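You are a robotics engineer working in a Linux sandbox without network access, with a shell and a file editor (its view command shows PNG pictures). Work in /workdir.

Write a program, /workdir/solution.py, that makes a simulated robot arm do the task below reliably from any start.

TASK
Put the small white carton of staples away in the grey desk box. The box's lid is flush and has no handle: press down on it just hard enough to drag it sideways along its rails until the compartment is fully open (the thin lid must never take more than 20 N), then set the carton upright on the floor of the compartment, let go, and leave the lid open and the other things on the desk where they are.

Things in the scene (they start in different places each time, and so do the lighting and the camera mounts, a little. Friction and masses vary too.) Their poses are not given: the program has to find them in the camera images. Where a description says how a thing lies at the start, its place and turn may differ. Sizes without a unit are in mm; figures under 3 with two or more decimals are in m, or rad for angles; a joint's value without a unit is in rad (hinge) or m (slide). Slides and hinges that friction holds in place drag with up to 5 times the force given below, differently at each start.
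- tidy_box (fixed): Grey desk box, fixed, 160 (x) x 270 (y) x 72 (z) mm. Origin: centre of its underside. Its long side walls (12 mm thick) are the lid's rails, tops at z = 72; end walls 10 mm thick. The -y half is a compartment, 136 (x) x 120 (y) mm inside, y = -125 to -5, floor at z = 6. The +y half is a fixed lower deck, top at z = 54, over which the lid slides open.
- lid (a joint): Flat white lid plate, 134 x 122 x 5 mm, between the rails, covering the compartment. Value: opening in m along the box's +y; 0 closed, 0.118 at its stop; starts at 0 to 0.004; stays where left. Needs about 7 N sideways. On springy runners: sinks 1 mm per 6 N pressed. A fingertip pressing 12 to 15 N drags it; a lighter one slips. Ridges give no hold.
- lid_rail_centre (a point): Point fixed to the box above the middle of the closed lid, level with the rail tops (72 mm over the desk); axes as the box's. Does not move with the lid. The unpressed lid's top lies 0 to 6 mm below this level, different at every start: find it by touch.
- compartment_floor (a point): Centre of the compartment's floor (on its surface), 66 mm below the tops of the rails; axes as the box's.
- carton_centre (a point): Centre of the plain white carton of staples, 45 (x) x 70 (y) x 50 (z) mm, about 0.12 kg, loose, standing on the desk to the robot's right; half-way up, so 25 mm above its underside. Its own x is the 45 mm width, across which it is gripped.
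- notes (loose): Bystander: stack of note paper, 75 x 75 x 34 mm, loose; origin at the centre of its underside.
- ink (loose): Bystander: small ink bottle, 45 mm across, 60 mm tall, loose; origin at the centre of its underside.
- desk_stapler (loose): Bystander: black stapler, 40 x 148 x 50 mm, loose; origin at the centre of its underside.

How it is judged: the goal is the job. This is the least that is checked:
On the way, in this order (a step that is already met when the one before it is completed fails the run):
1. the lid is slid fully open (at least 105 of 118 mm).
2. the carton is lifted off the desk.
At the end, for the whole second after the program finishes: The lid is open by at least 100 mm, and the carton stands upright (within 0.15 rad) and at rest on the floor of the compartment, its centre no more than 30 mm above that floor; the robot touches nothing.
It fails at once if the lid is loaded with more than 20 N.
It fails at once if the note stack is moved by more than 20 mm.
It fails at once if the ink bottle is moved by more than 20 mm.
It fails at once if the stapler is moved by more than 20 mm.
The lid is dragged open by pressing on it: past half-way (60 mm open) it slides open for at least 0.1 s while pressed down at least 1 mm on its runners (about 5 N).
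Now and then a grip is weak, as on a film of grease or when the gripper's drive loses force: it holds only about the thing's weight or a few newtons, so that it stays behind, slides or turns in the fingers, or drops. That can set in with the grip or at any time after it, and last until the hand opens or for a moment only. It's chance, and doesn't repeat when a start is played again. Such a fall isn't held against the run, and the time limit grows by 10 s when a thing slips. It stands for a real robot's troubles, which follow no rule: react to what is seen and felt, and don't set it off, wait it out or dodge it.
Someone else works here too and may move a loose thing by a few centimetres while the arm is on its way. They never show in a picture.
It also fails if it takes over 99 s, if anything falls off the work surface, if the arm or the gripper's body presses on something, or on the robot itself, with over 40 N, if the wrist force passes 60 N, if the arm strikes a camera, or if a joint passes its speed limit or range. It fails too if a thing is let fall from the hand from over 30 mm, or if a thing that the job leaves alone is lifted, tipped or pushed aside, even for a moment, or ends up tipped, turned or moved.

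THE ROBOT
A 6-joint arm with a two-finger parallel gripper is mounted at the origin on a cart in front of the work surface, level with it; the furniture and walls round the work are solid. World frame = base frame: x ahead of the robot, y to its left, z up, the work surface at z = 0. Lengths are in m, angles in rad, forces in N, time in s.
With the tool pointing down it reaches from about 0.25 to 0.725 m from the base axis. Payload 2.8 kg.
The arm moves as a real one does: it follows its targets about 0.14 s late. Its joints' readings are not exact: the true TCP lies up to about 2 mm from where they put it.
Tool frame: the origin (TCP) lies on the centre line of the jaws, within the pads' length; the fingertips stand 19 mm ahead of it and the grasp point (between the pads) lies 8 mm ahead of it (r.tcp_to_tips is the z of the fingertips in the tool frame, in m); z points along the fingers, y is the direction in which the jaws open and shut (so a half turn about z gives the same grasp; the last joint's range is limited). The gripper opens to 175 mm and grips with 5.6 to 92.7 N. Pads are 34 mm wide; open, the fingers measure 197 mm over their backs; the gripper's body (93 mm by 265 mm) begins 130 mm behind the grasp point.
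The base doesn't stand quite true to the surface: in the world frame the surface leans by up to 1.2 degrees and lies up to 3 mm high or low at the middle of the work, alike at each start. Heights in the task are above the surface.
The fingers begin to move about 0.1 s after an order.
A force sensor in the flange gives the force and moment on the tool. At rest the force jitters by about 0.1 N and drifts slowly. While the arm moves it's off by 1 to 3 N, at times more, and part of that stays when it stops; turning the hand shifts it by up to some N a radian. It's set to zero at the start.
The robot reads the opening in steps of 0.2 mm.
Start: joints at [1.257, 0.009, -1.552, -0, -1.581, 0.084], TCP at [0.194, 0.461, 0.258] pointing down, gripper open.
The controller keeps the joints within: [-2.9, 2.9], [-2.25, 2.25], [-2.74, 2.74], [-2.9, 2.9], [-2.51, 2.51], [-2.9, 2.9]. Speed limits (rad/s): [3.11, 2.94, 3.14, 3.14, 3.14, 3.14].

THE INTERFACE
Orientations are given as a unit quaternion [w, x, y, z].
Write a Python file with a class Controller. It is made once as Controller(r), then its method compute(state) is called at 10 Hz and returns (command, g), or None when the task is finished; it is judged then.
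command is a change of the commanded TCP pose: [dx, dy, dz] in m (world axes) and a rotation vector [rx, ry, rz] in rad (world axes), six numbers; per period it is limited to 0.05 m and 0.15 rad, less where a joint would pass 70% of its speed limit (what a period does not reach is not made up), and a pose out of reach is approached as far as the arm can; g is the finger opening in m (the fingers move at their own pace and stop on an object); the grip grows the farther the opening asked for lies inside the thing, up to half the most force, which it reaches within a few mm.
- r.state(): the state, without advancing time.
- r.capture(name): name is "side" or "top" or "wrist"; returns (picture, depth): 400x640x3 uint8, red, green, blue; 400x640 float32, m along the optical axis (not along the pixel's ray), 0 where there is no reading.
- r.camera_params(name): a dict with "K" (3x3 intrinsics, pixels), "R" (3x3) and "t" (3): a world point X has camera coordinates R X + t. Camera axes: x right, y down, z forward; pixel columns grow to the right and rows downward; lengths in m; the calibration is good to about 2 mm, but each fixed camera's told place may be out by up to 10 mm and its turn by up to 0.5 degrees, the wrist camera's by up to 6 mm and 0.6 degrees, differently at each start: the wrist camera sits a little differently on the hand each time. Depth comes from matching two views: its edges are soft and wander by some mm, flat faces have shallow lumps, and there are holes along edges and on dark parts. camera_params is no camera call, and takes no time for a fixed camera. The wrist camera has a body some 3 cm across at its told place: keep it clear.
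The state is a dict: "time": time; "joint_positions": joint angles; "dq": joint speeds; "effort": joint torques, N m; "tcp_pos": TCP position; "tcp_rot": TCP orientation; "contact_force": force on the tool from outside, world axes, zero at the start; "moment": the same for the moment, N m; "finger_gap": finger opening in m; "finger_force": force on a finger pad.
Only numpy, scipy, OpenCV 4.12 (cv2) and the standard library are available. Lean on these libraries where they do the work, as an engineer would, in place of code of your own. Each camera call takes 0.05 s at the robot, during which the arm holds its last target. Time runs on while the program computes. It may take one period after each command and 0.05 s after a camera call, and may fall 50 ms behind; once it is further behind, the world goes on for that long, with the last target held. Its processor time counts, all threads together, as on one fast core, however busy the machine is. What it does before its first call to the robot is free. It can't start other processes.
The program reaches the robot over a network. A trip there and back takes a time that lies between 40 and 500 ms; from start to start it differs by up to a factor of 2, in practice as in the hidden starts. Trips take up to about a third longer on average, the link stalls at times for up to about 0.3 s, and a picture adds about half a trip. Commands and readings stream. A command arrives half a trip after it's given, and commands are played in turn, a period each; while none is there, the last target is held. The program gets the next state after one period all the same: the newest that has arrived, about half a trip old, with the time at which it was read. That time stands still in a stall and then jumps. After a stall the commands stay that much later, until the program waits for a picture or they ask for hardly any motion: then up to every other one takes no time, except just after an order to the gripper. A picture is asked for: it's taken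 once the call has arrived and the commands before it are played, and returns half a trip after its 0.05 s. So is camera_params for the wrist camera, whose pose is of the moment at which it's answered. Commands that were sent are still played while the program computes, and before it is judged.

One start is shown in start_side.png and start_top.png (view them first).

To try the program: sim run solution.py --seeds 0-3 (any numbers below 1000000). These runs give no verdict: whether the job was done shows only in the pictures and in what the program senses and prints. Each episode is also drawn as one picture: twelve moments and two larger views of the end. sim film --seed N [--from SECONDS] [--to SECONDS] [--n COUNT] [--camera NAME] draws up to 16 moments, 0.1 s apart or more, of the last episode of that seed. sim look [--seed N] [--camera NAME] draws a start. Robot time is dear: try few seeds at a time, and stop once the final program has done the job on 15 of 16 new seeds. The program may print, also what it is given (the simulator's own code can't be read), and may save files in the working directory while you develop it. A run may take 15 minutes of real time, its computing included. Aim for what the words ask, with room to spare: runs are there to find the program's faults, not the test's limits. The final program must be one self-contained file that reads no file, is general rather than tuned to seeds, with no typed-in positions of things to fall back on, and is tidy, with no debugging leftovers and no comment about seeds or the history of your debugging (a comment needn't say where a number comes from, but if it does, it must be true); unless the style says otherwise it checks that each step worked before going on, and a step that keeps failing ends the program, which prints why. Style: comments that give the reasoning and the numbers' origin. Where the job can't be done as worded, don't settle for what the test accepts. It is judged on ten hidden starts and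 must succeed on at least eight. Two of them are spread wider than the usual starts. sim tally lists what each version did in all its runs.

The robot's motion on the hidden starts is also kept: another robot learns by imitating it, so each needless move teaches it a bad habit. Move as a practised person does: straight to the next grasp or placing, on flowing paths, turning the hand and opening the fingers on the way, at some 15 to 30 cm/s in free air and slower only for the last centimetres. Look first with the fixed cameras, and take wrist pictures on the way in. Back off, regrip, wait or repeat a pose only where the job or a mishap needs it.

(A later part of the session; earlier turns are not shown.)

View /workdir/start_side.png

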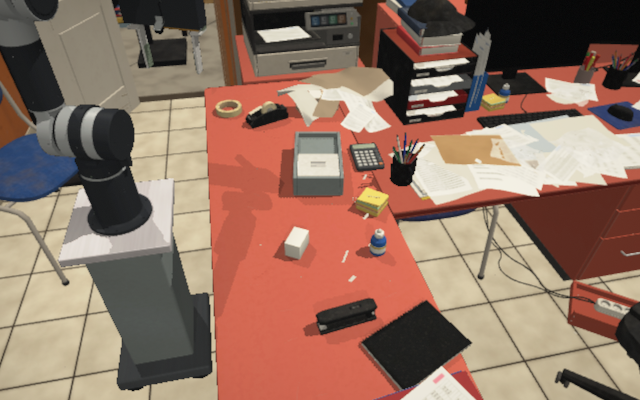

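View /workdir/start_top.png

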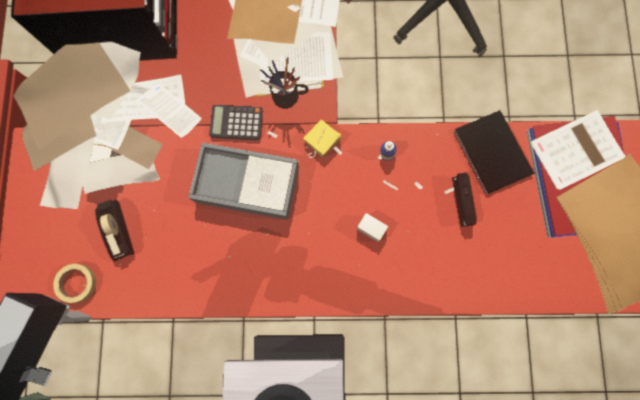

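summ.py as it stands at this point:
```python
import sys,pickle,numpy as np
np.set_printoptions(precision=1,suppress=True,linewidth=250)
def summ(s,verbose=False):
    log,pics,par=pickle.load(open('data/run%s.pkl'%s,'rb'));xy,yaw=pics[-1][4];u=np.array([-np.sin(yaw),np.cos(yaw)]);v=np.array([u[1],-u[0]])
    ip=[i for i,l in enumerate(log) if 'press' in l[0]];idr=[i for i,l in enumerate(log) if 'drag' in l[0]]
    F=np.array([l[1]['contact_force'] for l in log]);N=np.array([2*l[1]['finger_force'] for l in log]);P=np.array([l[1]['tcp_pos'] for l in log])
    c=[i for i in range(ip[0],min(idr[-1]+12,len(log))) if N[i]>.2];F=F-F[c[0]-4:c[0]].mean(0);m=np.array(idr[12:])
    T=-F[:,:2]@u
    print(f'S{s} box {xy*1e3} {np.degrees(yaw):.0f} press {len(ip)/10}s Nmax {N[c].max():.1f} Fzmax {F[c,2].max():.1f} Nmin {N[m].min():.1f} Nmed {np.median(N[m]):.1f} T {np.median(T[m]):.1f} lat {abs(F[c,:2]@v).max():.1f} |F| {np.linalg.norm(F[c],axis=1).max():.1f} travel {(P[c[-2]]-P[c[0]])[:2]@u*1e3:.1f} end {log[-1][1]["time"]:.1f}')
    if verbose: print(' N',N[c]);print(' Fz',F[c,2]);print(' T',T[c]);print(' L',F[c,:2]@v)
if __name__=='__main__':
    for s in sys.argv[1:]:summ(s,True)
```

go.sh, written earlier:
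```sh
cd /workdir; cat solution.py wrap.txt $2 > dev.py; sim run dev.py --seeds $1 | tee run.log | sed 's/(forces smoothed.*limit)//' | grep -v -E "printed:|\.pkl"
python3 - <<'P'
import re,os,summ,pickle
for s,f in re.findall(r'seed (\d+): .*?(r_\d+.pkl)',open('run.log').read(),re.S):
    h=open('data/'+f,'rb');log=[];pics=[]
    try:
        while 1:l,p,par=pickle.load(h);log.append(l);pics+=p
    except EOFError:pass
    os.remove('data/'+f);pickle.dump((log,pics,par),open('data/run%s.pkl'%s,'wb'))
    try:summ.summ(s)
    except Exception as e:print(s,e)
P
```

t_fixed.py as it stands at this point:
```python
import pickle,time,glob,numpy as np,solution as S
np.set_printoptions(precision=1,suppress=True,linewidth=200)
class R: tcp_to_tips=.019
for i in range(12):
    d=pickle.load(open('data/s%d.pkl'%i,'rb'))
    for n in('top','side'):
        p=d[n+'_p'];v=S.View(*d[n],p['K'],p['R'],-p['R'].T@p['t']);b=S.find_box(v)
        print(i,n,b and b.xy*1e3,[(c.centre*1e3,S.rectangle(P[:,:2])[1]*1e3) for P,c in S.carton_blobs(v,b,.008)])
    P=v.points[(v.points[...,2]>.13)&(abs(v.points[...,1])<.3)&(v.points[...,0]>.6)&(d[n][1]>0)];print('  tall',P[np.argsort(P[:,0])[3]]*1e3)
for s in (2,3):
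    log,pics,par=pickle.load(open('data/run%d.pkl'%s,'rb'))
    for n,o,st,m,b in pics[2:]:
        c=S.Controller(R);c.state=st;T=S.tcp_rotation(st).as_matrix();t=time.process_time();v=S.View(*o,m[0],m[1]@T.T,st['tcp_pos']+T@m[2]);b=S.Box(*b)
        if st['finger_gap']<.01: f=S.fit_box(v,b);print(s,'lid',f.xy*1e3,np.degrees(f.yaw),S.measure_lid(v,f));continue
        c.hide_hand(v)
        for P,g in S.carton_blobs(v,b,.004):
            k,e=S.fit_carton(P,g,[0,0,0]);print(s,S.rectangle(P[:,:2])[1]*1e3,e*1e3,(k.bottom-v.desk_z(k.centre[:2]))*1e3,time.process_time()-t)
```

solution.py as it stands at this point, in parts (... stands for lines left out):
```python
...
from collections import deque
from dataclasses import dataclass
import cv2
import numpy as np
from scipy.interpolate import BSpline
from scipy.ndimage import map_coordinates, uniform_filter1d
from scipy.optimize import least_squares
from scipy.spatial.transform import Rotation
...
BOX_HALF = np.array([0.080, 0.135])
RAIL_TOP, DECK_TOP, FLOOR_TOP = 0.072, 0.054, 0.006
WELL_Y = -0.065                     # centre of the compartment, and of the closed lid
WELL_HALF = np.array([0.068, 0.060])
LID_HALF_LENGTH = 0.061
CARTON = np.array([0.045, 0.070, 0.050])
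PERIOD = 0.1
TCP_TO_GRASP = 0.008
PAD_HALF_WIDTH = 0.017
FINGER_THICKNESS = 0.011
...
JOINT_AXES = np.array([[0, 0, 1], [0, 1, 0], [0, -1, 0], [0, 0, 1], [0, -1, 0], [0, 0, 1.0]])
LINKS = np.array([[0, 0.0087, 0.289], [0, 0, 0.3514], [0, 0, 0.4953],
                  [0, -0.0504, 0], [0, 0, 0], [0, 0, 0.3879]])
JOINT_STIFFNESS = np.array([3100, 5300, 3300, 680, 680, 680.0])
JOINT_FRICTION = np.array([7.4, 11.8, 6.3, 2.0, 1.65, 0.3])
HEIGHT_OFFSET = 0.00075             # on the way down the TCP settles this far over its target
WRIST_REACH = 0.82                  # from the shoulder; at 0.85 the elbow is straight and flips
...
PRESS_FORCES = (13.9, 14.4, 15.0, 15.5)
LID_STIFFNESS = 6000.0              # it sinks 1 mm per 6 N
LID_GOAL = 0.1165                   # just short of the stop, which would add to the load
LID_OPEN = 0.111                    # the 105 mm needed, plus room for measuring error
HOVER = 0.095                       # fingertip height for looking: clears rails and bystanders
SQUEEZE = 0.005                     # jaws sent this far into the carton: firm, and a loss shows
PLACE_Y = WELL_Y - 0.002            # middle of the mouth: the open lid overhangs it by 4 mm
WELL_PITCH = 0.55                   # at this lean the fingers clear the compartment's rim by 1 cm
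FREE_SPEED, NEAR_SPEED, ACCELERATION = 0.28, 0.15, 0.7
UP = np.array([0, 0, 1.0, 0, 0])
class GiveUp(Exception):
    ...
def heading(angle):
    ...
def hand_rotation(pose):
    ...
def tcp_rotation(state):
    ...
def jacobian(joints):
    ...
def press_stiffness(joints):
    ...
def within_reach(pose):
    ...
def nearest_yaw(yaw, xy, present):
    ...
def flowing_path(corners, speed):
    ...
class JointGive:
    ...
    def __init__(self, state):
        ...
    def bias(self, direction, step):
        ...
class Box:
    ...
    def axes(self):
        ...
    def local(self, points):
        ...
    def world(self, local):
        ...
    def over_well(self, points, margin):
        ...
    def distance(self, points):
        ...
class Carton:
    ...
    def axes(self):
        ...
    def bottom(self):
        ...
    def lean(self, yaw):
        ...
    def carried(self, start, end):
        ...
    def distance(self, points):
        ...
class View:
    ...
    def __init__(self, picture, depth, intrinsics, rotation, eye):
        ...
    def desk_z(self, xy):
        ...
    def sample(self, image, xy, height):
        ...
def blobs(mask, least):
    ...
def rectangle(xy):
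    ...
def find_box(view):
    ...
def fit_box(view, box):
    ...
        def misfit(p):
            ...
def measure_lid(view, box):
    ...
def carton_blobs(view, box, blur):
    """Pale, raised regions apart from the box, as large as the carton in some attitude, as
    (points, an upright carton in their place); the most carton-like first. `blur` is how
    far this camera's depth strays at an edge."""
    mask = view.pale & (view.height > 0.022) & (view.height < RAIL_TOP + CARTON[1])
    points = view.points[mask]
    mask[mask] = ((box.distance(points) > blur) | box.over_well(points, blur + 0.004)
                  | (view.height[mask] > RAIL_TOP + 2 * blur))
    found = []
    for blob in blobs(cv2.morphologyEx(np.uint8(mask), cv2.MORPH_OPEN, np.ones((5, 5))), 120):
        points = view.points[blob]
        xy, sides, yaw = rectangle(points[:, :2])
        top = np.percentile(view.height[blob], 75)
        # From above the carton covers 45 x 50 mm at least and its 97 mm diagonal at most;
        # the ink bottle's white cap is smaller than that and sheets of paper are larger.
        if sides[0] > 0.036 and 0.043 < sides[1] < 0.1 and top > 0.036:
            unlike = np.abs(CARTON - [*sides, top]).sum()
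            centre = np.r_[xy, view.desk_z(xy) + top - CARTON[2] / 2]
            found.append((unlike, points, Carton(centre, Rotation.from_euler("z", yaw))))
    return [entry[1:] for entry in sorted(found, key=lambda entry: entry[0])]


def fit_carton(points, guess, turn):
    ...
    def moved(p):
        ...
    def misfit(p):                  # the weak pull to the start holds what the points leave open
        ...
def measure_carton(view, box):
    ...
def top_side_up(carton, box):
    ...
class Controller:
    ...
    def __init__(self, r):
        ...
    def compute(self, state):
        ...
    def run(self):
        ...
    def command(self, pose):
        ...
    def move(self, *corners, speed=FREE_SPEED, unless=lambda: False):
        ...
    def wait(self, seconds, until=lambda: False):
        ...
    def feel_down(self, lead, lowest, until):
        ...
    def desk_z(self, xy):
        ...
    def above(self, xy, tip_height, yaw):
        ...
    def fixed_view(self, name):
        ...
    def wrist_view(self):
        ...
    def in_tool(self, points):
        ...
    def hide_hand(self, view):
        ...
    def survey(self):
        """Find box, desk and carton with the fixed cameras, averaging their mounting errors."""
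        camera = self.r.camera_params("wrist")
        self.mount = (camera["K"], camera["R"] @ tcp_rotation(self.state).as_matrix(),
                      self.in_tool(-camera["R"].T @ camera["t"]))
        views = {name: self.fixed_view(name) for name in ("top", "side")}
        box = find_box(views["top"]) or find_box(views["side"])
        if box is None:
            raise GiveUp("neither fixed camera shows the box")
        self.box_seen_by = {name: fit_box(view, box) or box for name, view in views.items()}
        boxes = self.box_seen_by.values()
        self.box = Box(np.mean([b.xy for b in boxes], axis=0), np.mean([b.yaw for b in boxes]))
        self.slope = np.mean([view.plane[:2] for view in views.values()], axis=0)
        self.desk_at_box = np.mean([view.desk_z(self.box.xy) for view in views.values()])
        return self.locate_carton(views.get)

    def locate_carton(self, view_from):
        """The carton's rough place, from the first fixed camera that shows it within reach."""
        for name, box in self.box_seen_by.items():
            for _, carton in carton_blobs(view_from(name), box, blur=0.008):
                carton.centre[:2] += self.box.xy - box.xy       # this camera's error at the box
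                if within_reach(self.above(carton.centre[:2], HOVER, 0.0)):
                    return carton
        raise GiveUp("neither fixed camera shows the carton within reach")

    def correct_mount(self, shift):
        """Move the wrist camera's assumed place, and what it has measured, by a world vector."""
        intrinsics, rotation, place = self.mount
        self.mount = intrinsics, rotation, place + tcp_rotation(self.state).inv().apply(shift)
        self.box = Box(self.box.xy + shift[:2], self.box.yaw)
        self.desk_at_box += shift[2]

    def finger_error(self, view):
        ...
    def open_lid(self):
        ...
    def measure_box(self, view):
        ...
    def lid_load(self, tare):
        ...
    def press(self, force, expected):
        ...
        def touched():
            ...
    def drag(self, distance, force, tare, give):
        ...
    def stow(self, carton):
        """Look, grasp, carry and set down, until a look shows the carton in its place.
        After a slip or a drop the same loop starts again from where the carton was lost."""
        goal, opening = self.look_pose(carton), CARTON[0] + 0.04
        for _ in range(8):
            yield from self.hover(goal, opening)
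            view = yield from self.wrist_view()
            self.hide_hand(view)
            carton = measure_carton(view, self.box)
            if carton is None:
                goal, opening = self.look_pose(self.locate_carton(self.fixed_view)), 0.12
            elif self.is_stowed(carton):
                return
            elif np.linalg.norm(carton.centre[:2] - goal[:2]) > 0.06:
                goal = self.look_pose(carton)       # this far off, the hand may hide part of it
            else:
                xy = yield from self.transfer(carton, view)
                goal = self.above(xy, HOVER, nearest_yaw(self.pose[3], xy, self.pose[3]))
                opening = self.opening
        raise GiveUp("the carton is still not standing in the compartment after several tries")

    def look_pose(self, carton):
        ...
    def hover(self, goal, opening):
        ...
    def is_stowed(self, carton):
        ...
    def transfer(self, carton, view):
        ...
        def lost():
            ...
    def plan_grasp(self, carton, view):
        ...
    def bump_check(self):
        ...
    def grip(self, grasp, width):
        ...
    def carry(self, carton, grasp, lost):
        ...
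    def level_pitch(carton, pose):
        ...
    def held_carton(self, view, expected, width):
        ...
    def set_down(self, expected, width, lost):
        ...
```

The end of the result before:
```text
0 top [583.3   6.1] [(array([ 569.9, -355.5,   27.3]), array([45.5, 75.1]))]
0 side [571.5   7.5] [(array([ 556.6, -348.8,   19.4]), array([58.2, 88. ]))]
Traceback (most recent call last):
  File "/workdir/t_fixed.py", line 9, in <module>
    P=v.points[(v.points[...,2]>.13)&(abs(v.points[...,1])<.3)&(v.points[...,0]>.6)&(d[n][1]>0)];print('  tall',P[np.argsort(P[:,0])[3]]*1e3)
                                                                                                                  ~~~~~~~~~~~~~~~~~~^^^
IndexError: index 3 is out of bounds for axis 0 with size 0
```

```bash
cd /workdir; sed -i 's/>.13)/>.09)/; s/P\[np.argsort(P\[:,0\])\[3\]\]\*1e3/P[np.argsort(P[:,0])[3]]*1e3,P[P[:,0]<.95][:,2].max()*1e3/' t_fixed.py; python3 t_fixed.py
```

```text
0 top [583.3   6.1] [(array([ 569.9, -355.5,   27.3]), array([45.5, 75.1]))]
0 side [571.5   7.5] [(array([ 556.6, -348.8,   19.4]), array([58.2, 88. ]))]
  tall [865.9  11.9  94.6] 107.611374
1 top [583.6 213.1] [(array([ 571. , -256.7,   16.9]), array([49.1, 70.6])), (array([780.7, 285.9,  32.8]), array([37.1, 79.2]))]
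1 side [594.1 193.3] [(array([ 581. , -265.8,   21.2]), array([51.3, 87. ]))]
  tall [875.1  -1.3  90.4] 114.19566
2 top [632.4  92.2] [(array([ 488.4, -200.3,   34.4]), array([50.3, 65.7]))]
2 side [629.4  95. ] [(array([ 487.7, -179.2,   25.9]), array([50.7, 93.7]))]
  tall [874.5  25.7 108.3] 115.20549
3 top [565.3 144.5] [(array([ 527.3, -345.5,   32.7]), array([49.7, 69.6]))]
3 side [572.2 147.1] [(array([ 532.8, -331.7,   24.4]), array([50.3, 80.4])), (array([520.2, 465. ,  23.4]), array([40. , 64.4]))]
  tall [886.3  10.   90.5] 104.93118
4 top [583.5  15.6] [(array([ 462.4, -250.8,   15.1]), array([44.4, 70.6]))]
4 side [583.8  12.5] [(array([ 466.8, -246.4,   19.2]), array([47.4, 96.1]))]
  tall [870.8   0.2  90.8] 115.46302
5 top [634.3 104.3] [(array([ 583.1, -355.3,   21.6]), array([53.6, 74.3]))]
5 side [626.2 107.5] [(array([ 583.5, -343.1,   27.7]), array([49.3, 90.2]))]
  tall [867.9   6.8  95.1] 120.88473
6 top [550.7  67.7] [(array([ 435.4, -359.3,   34.9]), array([48.9, 72.9]))]
6 side [560.   74.9] [(array([ 444.5, -338.2,   24.6]), array([50.1, 93.8]))]
  tall [881.6  18.6 106.4] 126.3641
7 top [454.3  54.2] [(array([ 533.5, -315.2,   25.4]), array([54.3, 71.1]))]
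7 side [445.3  56.4] [(array([ 526.8, -300.2,   25.1]), array([53.4, 86.9]))]
  tall [866.8  20.3 105.2] 120.963066
8 top [450.  101.8] [(array([ 460.8, -412.2,   28.7]), array([48.7, 69.9]))]
8 side [451.1 100.6] [(array([ 456.9, -409.6,   20.9]), array([58.2, 74.1]))]
  tall [897.7 -21.7  95. ] 114.742035
9 top [595.  127.8] [(array([ 432.1, -323.3,   29.2]), array([52.3, 74.5]))]
9 side [572.2 124.8] [(array([ 412.8, -320.7,   25.9]), array([59. , 74.2])), (array([500.6, 464.8,  40.6]), array([39.8, 64.2]))]
  tall [850.1   4.8 103.3] 118.93499
10 top [615.   18.3] [(array([ 533.6, -174.7,   25.5]), array([48.8, 72.5]))]
10 side [609.7  24. ] [(array([517.1, 477.3,  43.3]), array([36.6, 77.1]))]
  tall [862.8  17.7  92.6] 124.60851
11 top [433.  121.6] [(array([ 447.6, -319. ,   19.2]), array([48.5, 71.5])), (array([778.5, 276.7,  29.4]), array([46.7, 87.6]))]
11 side [443.9 118.1] [(array([ 460.1, -304.1,   32.7]), array([45.9, 95.3]))]
  tall [868.2   0.6  91.9] 124.801216
2 lid [623.6  86.9] -15.932409486133318 0.0010000000000000286
2 lid [624.6  92.1] -15.943699499925264 0.0885000000000001
2 lid [624.7  91.5] -15.854707758571502 0.11700000000000013
2 [48.8 81.8] 0.4531644486455116 -0.5838063217945624 0.02118628400000011
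2 [51.5 83.5] 0.4183161221249593 5.450099610975291 0.025514837999999873
3 lid [562.9 151.7] 4.104084194194066 0.0030000000000000304
3 lid [564. 153.] 4.0180765391720525 0.10400000000000012
3 lid [564.1 152.9] 3.9907714891378805 0.11650000000000013
3 [50.1 78.9] 0.3456525949148822 -0.11264535725721532 0.020849907000000112
3 [52.8 85.1] 0.4974203201444772 6.105376238080894 0.02349803299999964
```

```bash
cd /workdir; python3 - <<'E'
s=open('solution.py').read()
def rep(a,b):
    global s
    assert s.count(a)==1,a
    s=s.replace(a,b)
i=s.index("    def locate_carton");j=s.index("    def correct_mount")
s=s[:i]+'''    def locate_carton(self, view_from, plausible):
        """The carton's rough pose, from the first fixed camera that shows it in a plausible
        place: scraps of the clutter round the desk's edge can look much like it."""
        for name, box in self.box_seen_by.items():
            for _, carton in carton_blobs(view_from(name), box, blur=0.008):
                carton.centre[:2] += self.box.xy - box.xy       # this camera's error at the box
                if plausible(carton.centre[:2]):
                    return carton
        raise GiveUp("neither fixed camera shows the carton")

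'''+s[j:]
rep("        return self.locate_carton(views.get)","        # The carton stands to the robot's right, at any rate farther right than the box.\n        return self.locate_carton(views.get, lambda xy: xy[1] < max(self.box.xy[1], 0.0))")
rep("                goal, opening = self.look_pose(self.locate_carton(self.fixed_view)), 0.12\n","""                goal = self.look_pose(self.locate_carton(
                    self.fixed_view, lambda xy: np.linalg.norm(xy - self.pose[:2]) < 0.25))
""")
rep("0.043 < sides[1] < 0.1 ","0.043 < sides[1] < 0.11 ")
open('solution.py','w').write(s)
E
bash go.sh 1-1; bash go.sh 7-10; python3 summ.py 1 7 8 9 10 | grep -v Fz
```

```text
seed 1: ran (26.24 s, 0.05 s of it while the program computed)
  peaks : {'wrist_N': 19.22, 'joint_speed': 0.28}
    mount [4.4 4.2 0. ]
    mount [ 0.   0.  -0.7]
    Dragged at 13.9 N: the lid is 116 mm open.
    t 15.9 carton in box frame [-159.9 -441.9] bottom -0.7 tilt 0.013
    grasp (array([ 0.57656706, -0.26893966,  0.03123541,  1.19923937,  0.        ]), np.float64(0.045), np.float64(0.065))
    held (array([ 1. , -0.6,  9. ]), -0.014)
    t 24.8 carton in box frame [  2.2 -67.8] bottom 5.5 tilt 0.014
    Done: the lid is open and the carton stands in the compartment.
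seed 1 drawn, picture: /workdir/pics/film_19_1.png
1 run
S1 box [589.7 200.9] 18 press 2.1s Nmax 14.4 Fzmax 14.7 Nmin 13.2 Nmed 13.6 T 12.4 lat 4.6 |F| 19.6 travel 114.8 end 24.4
seed 7: ran (26.86 s, 0.07 s of it while the program computed)
  peaks : {'wrist_N': 18.39, 'joint_speed': 0.26}
    mount [2.  0.9 0. ]
    mount [ 0.   0.  -0.1]
    Dragged at 13.9 N: the lid is 117 mm open.
    t 16.4 carton in box frame [ 142.7 -348.9] bottom -1.8 tilt 0.018
    grasp (array([ 0.52802369, -0.31448582,  0.03120816,  1.11236093,  0.        ]), np.float64(0.045), np.float64(0.075))
    held (array([ 1.4, -0.6,  8.3]), -0.013)
    t 25.4 carton in box frame [  0.9 -68.7] bottom 5.8 tilt 0.018
    Done: the lid is open and the carton stands in the compartment.
seed 8: ran (27.02 s, 0.07 s of it while the program computed)
  peaks : {'wrist_N': 19.04, 'joint_speed': 0.3}; upsets: ['carton was moved 16 mm at 15.2 s']
    mount [1.6 2.5 0. ]
    mount [ 0.   0.  -1.6]
    Dragged at 13.9 N: the lid is 116 mm open.
    t 16.3 carton in box frame [ -80.5 -493.7] bottom -2.1 tilt 0.015
    held (array([ 0.8, -0.4, 13.7]), -0.02)
    t 25.6 carton in box frame [  1.1 -67.5] bottom 5.4 tilt 0.016
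    Done: the lid is open and the carton stands in the compartment.
seed 9: ran (27.88 s, 0.07 s of it while the program computed)
  peaks : {'wrist_N': 19.28, 'joint_speed': 0.27}; upsets: ['carton was moved 22 mm at 15.6 s']
    mount [-2.  -0.5 -0. ]
    mount [ 0.   0.  -0.3]
    Dragged at 13.9 N: the lid is 116 mm open.
    t 16.8 carton in box frame [-268.3 -418.9] bottom 1.3 tilt 0.010
    grasp (array([ 0.40343058, -0.33831703,  0.03101462,  0.92497075,  0.        ]), np.float64(0.045), np.float64(0.075))
    held (array([ 0.4, -0.5,  8.5]), 0.001)
    t 26.4 carton in box frame [  0.7 -67. ] bottom 6.1 tilt 0.009
    Done: the lid is open and the carton stands in the compartment.
seed 10: ran (23.12 s, 0.07 s of it while the program computed)
  peaks : {'wrist_N': 18.46, 'joint_speed': 0.34}
    mount [5.4 2.7 0. ]
    mount [0.  0.  3.8]
    Dragged at 13.9 N: the lid is 117 mm open.
    t 14.0 carton in box frame [ -32.1 -207.1] bottom -0.2 tilt 0.009
    grasp (array([ 0.53249623, -0.17710312,  0.03009653,  1.87241205,  0.        ]), np.float64(0.045), np.float64(0.065))
    held (array([ 0.9, -0.6,  8.5]), -0.011)
    t 21.7 carton in box frame [  0.1 -67.6] bottom 5.9 tilt 0.007
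    Done: the lid is open and the carton stands in the compartment.
seed 7 drawn, picture: /workdir/pics/film_23_7.png
seed 8 drawn, picture: /workdir/pics/film_23_8.png
seed 9 drawn, picture: /workdir/pics/film_23_9.png
seed 10 drawn, picture: /workdir/pics/film_23_10.png
4 run
S7 box [451.3  54.6] -10 press 2.4s Nmax 14.4 Fzmax 14.1 Nmin 13.6 Nmed 13.7 T 11.6 lat 4.2 |F| 18.4 travel 114.5 end 24.9
S8 box [448.4 106.4] 12 press 2.2s Nmax 14.3 Fzmax 14.7 Nmin 13.6 Nmed 13.8 T 12.3 lat 4.7 |F| 19.8 travel 116.5 end 25.2
S9 box [583.3 125.5] 11 press 2.2s Nmax 14.5 Fzmax 14.9 Nmin 12.9 Nmed 13.3 T 12.3 lat 4.8 |F| 19.4 travel 116.4 end 25.9
S10 box [612.9  16.4] -14 press 1.4s Nmax 14.1 Fzmax 14.5 Nmin 13.2 Nmed 13.3 T 12.0 lat 3.8 |F| 19.1 travel 115.8 end 21.4
 N [ 2.9  5.5  7.6  9.  11.3 13.1 13.3 13.3 13.3 13.6 14.2 14.4 14.2 14.3 14.2 14.  13.6 13.5 13.4 13.4 13.5 13.5 13.6 13.5 13.5 13.4 13.4 13.5 13.5 13.5 13.6 13.6 13.6 13.6 13.6 13.6 13.6 13.6 13.7 13.6 13.4 13.3 13.2 13.4 13.7 13.8 13.9 14.  14.1
 14.  14.  14.  13.7 13.7 13.7 13.7 10.1]
 13.5 13.9 13.8 13.7 14.  13.7 13.8 10. ]
 T [-0.5 -0.2 -0.6 -0.3 -0.7 -0.6 -0.5  4.9 10.1 12.2 12.4 12.3 12.3 11.9 12.4 12.4 12.2 12.  12.5 12.4 12.6 12.5 12.8 12.4 11.9 12.1 12.2 12.1 12.3 12.8 12.7 12.3 12.6 12.8 12.8 12.3 12.3 12.3 12.7 12.  12.3 12.6 12.5 12.6 12.3 12.7 12.7 12.2 12.8
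 12.4 12.2 12.8 12.3 12.2 12.3 12.3 10.1]
 L [-0.6 -0.9 -2.1 -2.7 -3.3 -4.1 -4.2 -4.6 -4.2 -4.5 -4.2 -4.1 -4.3 -3.7 -3.9 -3.5 -3.4 -2.8 -2.8 -2.5 -2.8 -2.1 -2.1 -1.8 -1.4 -1.5 -1.3 -1.3 -1.  -1.6 -1.  -0.9 -0.5 -0.4 -0.4 -0.4  0.1 -0.1 -0.3  0.2  0.1 -0.1  0.3  0.4 -0.3  0.3 -0.2 -0.7 -0.6
 -0.6 -0.8 -0.4  0.   0.2 -0.   0.5  3.2]
 N [ 1.1  3.   5.1  7.1  8.6  9.8 13.2 13.4 13.4 13.3 13.4 14.2 14.4 14.4 14.4 14.4 14.3 13.9 13.7 13.6 13.6 13.6 13.6 13.6 13.6 13.6 13.6 13.6 13.6 13.6 13.7 13.7 13.7 13.7 13.7 13.7 13.7 13.7 13.7 13.7 13.7 13.8 14.  13.9 13.7 13.6 13.8 13.8 13.8
 13.8 13.8 14.1 14.1 14.1 14.1 14.   7.5]
 13.5 13.1 13.8 13.7 13.8 13.9 13.5  6. ]
 T [ 0.4  0.1 -0.  -0.2  0.1  0.4  0.5  3.9  7.6 10.8 11.5 11.6 11.4 11.1 11.  11.1 11.6 11.8 11.7 12.  10.9 11.7 11.6 11.1 11.6 11.1 11.6 11.2 11.8 11.3 11.5 11.9 11.7 11.6 11.1 11.2 11.5 11.5 11.7 11.7 11.7 11.3 11.1 11.7 11.9 11.6 11.4 11.5 11.7
 11.7 11.2 11.1 11.2 11.3 11.2 11.6  7.1]
 L [-0.2 -0.4 -1.2 -1.5 -2.2 -2.7 -4.1 -4.2 -3.9 -3.5 -3.4 -2.9 -2.8 -2.5 -2.1 -2.4 -2.1 -1.9 -1.4 -1.7 -1.2 -1.  -0.9 -0.4 -0.2 -0.3 -0.4 -0.1 -0.2  0.  -0.  -0.1 -0.3  0.3  0.7  0.6  0.6  0.4  1.   1.   1.   1.1  1.1  0.8  1.4  1.2  1.6  1.9  1.3
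  1.3  1.4  1.   1.1  1.   0.9  1.   3.6]
 N [ 2.3  4.4  6.8 10.1 12.3 13.3 13.4 13.5 13.5 13.8 14.1 14.  14.  14.1 14.  13.8 13.7 13.6 13.6 13.7 13.7 13.7 13.7 13.7 13.7 13.7 13.8 13.8 13.8 13.8 13.8 13.8 13.8 13.8 13.9 13.9 14.  13.9 13.7 13.6 13.8 13.8 14.2 14.1 14.2 14.3 14.3 14.2 14.2
 14.1 14.1 14.1 14.  14.  14.  13.7  6.1]
 14.3 13.4 13.8 14.  14.1 13.9 13.5  4.3]
 T [-0.5 -0.4 -0.5 -0.5 -0.9 -0.8  0.8  6.  10.5 11.8 12.4 12.6 12.4 12.5 12.1 12.6 12.1 11.9 11.7 12.7 12.6 12.8 11.6 12.4 11.5 11.8 12.3 12.6 12.2 12.8 12.1 12.3 12.4 12.4 12.  12.2 12.  12.5 12.7 11.9 11.6 11.6 11.9 12.3 12.8 12.6 12.5 12.6 12.2
 12.2 12.1 12.3 12.4 12.3 12.3 12.2  5.3]
 L [-0.7 -1.3 -1.8 -3.2 -3.6 -3.8 -3.9 -4.1 -4.1 -4.  -4.5 -4.7 -4.2 -3.8 -3.5 -3.6 -3.  -3.4 -2.5 -2.1 -2.3 -2.7 -2.7 -1.9 -2.6 -2.4 -2.2 -1.4 -1.3 -1.8 -2.3 -1.9 -1.1 -1.1 -1.1 -1.2 -1.  -0.8 -0.9 -0.5 -0.1 -0.1 -0.2  0.  -0.3 -0.3 -0.7 -0.4 -0.3
  0.1 -0.4 -0.2 -0.  -0.1  0.2 -1.1  2.2]
 N [ 2.9  5.2  8.   8.8 10.5 12.6 13.4 13.4 13.4 13.5 13.9 14.5 14.4 14.3 14.2 14.1 13.7 13.5 13.3 13.3 13.3 13.3 13.3 13.3 13.3 13.3 13.2 13.2 13.3 13.3 13.3 13.3 13.4 13.4 13.4 13.4 13.4 13.4 13.4 13.3 13.3 13.1 13.  12.9 13.4 13.5 13.5 13.5 13.6
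 13.6 13.7 13.7 14.  14.  14.  14.  12.9  2.5]
 13.8 13.7 13.6 14.4 14.3 14.3 14.2 12.6  2.1]
 T [-0.5 -0.5 -0.6 -1.  -0.9 -1.  -1.   4.7  8.8 11.1 11.8 11.7 11.6 11.9 12.3 12.2 12.5 12.3 11.8 12.2 12.7 12.1 12.2 12.1 12.5 12.3 12.3 12.  12.4 12.3 12.1 12.1 12.6 12.4 12.3 12.5 12.  12.4 12.3 12.2 12.9 12.7 12.2 12.2 12.6 12.5 11.5 11.5 11.8
 12.  12.5 11.6 12.4 12.3 12.4 12.3 12.   0.5]
 L [-0.7 -1.4 -1.6 -2.3 -2.7 -3.4 -3.9 -4.3 -4.8 -4.4 -4.5 -4.3 -4.  -3.5 -3.3 -3.4 -3.2 -2.6 -2.5 -2.  -2.3 -2.2 -1.8 -1.5 -1.  -1.1 -1.1 -1.2 -0.6 -0.6 -1.1 -0.8 -0.7 -0.5 -0.3 -0.3 -0.7 -0.   0.2 -0.4 -0.  -0.4 -0.1  0.4  0.1  0.5  0.3  0.3  1.
  0.5  0.4  0.4 -0.4 -0.5 -0.3  0.3  1.7  3.4]
 N [ 2.7  5.6  8.4 11.1 13.  13.2 13.1 13.1 13.1 13.1 13.4 13.6 13.8 13.9 14.  14.1 14.1 13.9 13.8 13.7 13.6 13.6 13.5 13.4 13.3 13.2 13.2 13.2 13.2 13.2 13.2 13.2 13.2 13.2 13.2 13.3 13.3 13.3 13.3 13.2 13.2 13.2 13.3 13.3 13.3 13.3 13.3 13.4 13.4
 13.5 13.5 13.5 13.6 13.6 13.5 10.9  1. ]
 13.5 13.3 13.5 13.9 13.6 13.6 11.   0.8]
 T [ 0.1  0.2  0.2  0.2  0.4  0.3  3.6  9.9 11.2 11.6 11.6 11.5 11.4 12.1 11.9 12.3 11.9 11.9 12.1 11.6 11.9 11.8 11.8 12.2 12.1 12.  12.2 12.1 12.  11.8 12.1 12.1 11.9 11.9 11.4 12.1 11.9 12.1 11.9 12.2 12.4 12.2 11.9 12.  12.  12.4 12.2 11.4 11.9
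 11.7 12.  11.8 11.6 11.7 11.3  9.8  0.3]
 L [-0.9 -1.6 -2.6 -3.2 -3.6 -3.1 -2.7 -1.8 -1.6 -1.2 -1.9 -2.1 -2.5 -2.7 -2.8 -2.4 -3.5 -3.4 -3.  -3.1 -3.  -2.2 -2.  -2.4 -1.9 -1.7 -1.9 -1.3 -0.9 -1.  -0.7 -0.4 -0.7 -1.  -0.8 -0.3 -0.8 -0.4 -0.5 -0.2  0.3  0.2  0.3  0.3  0.2  0.3  0.   0.7  0.
  0.8  0.8  0.5  0.9  0.6  1.4  3.8  2.3]
```

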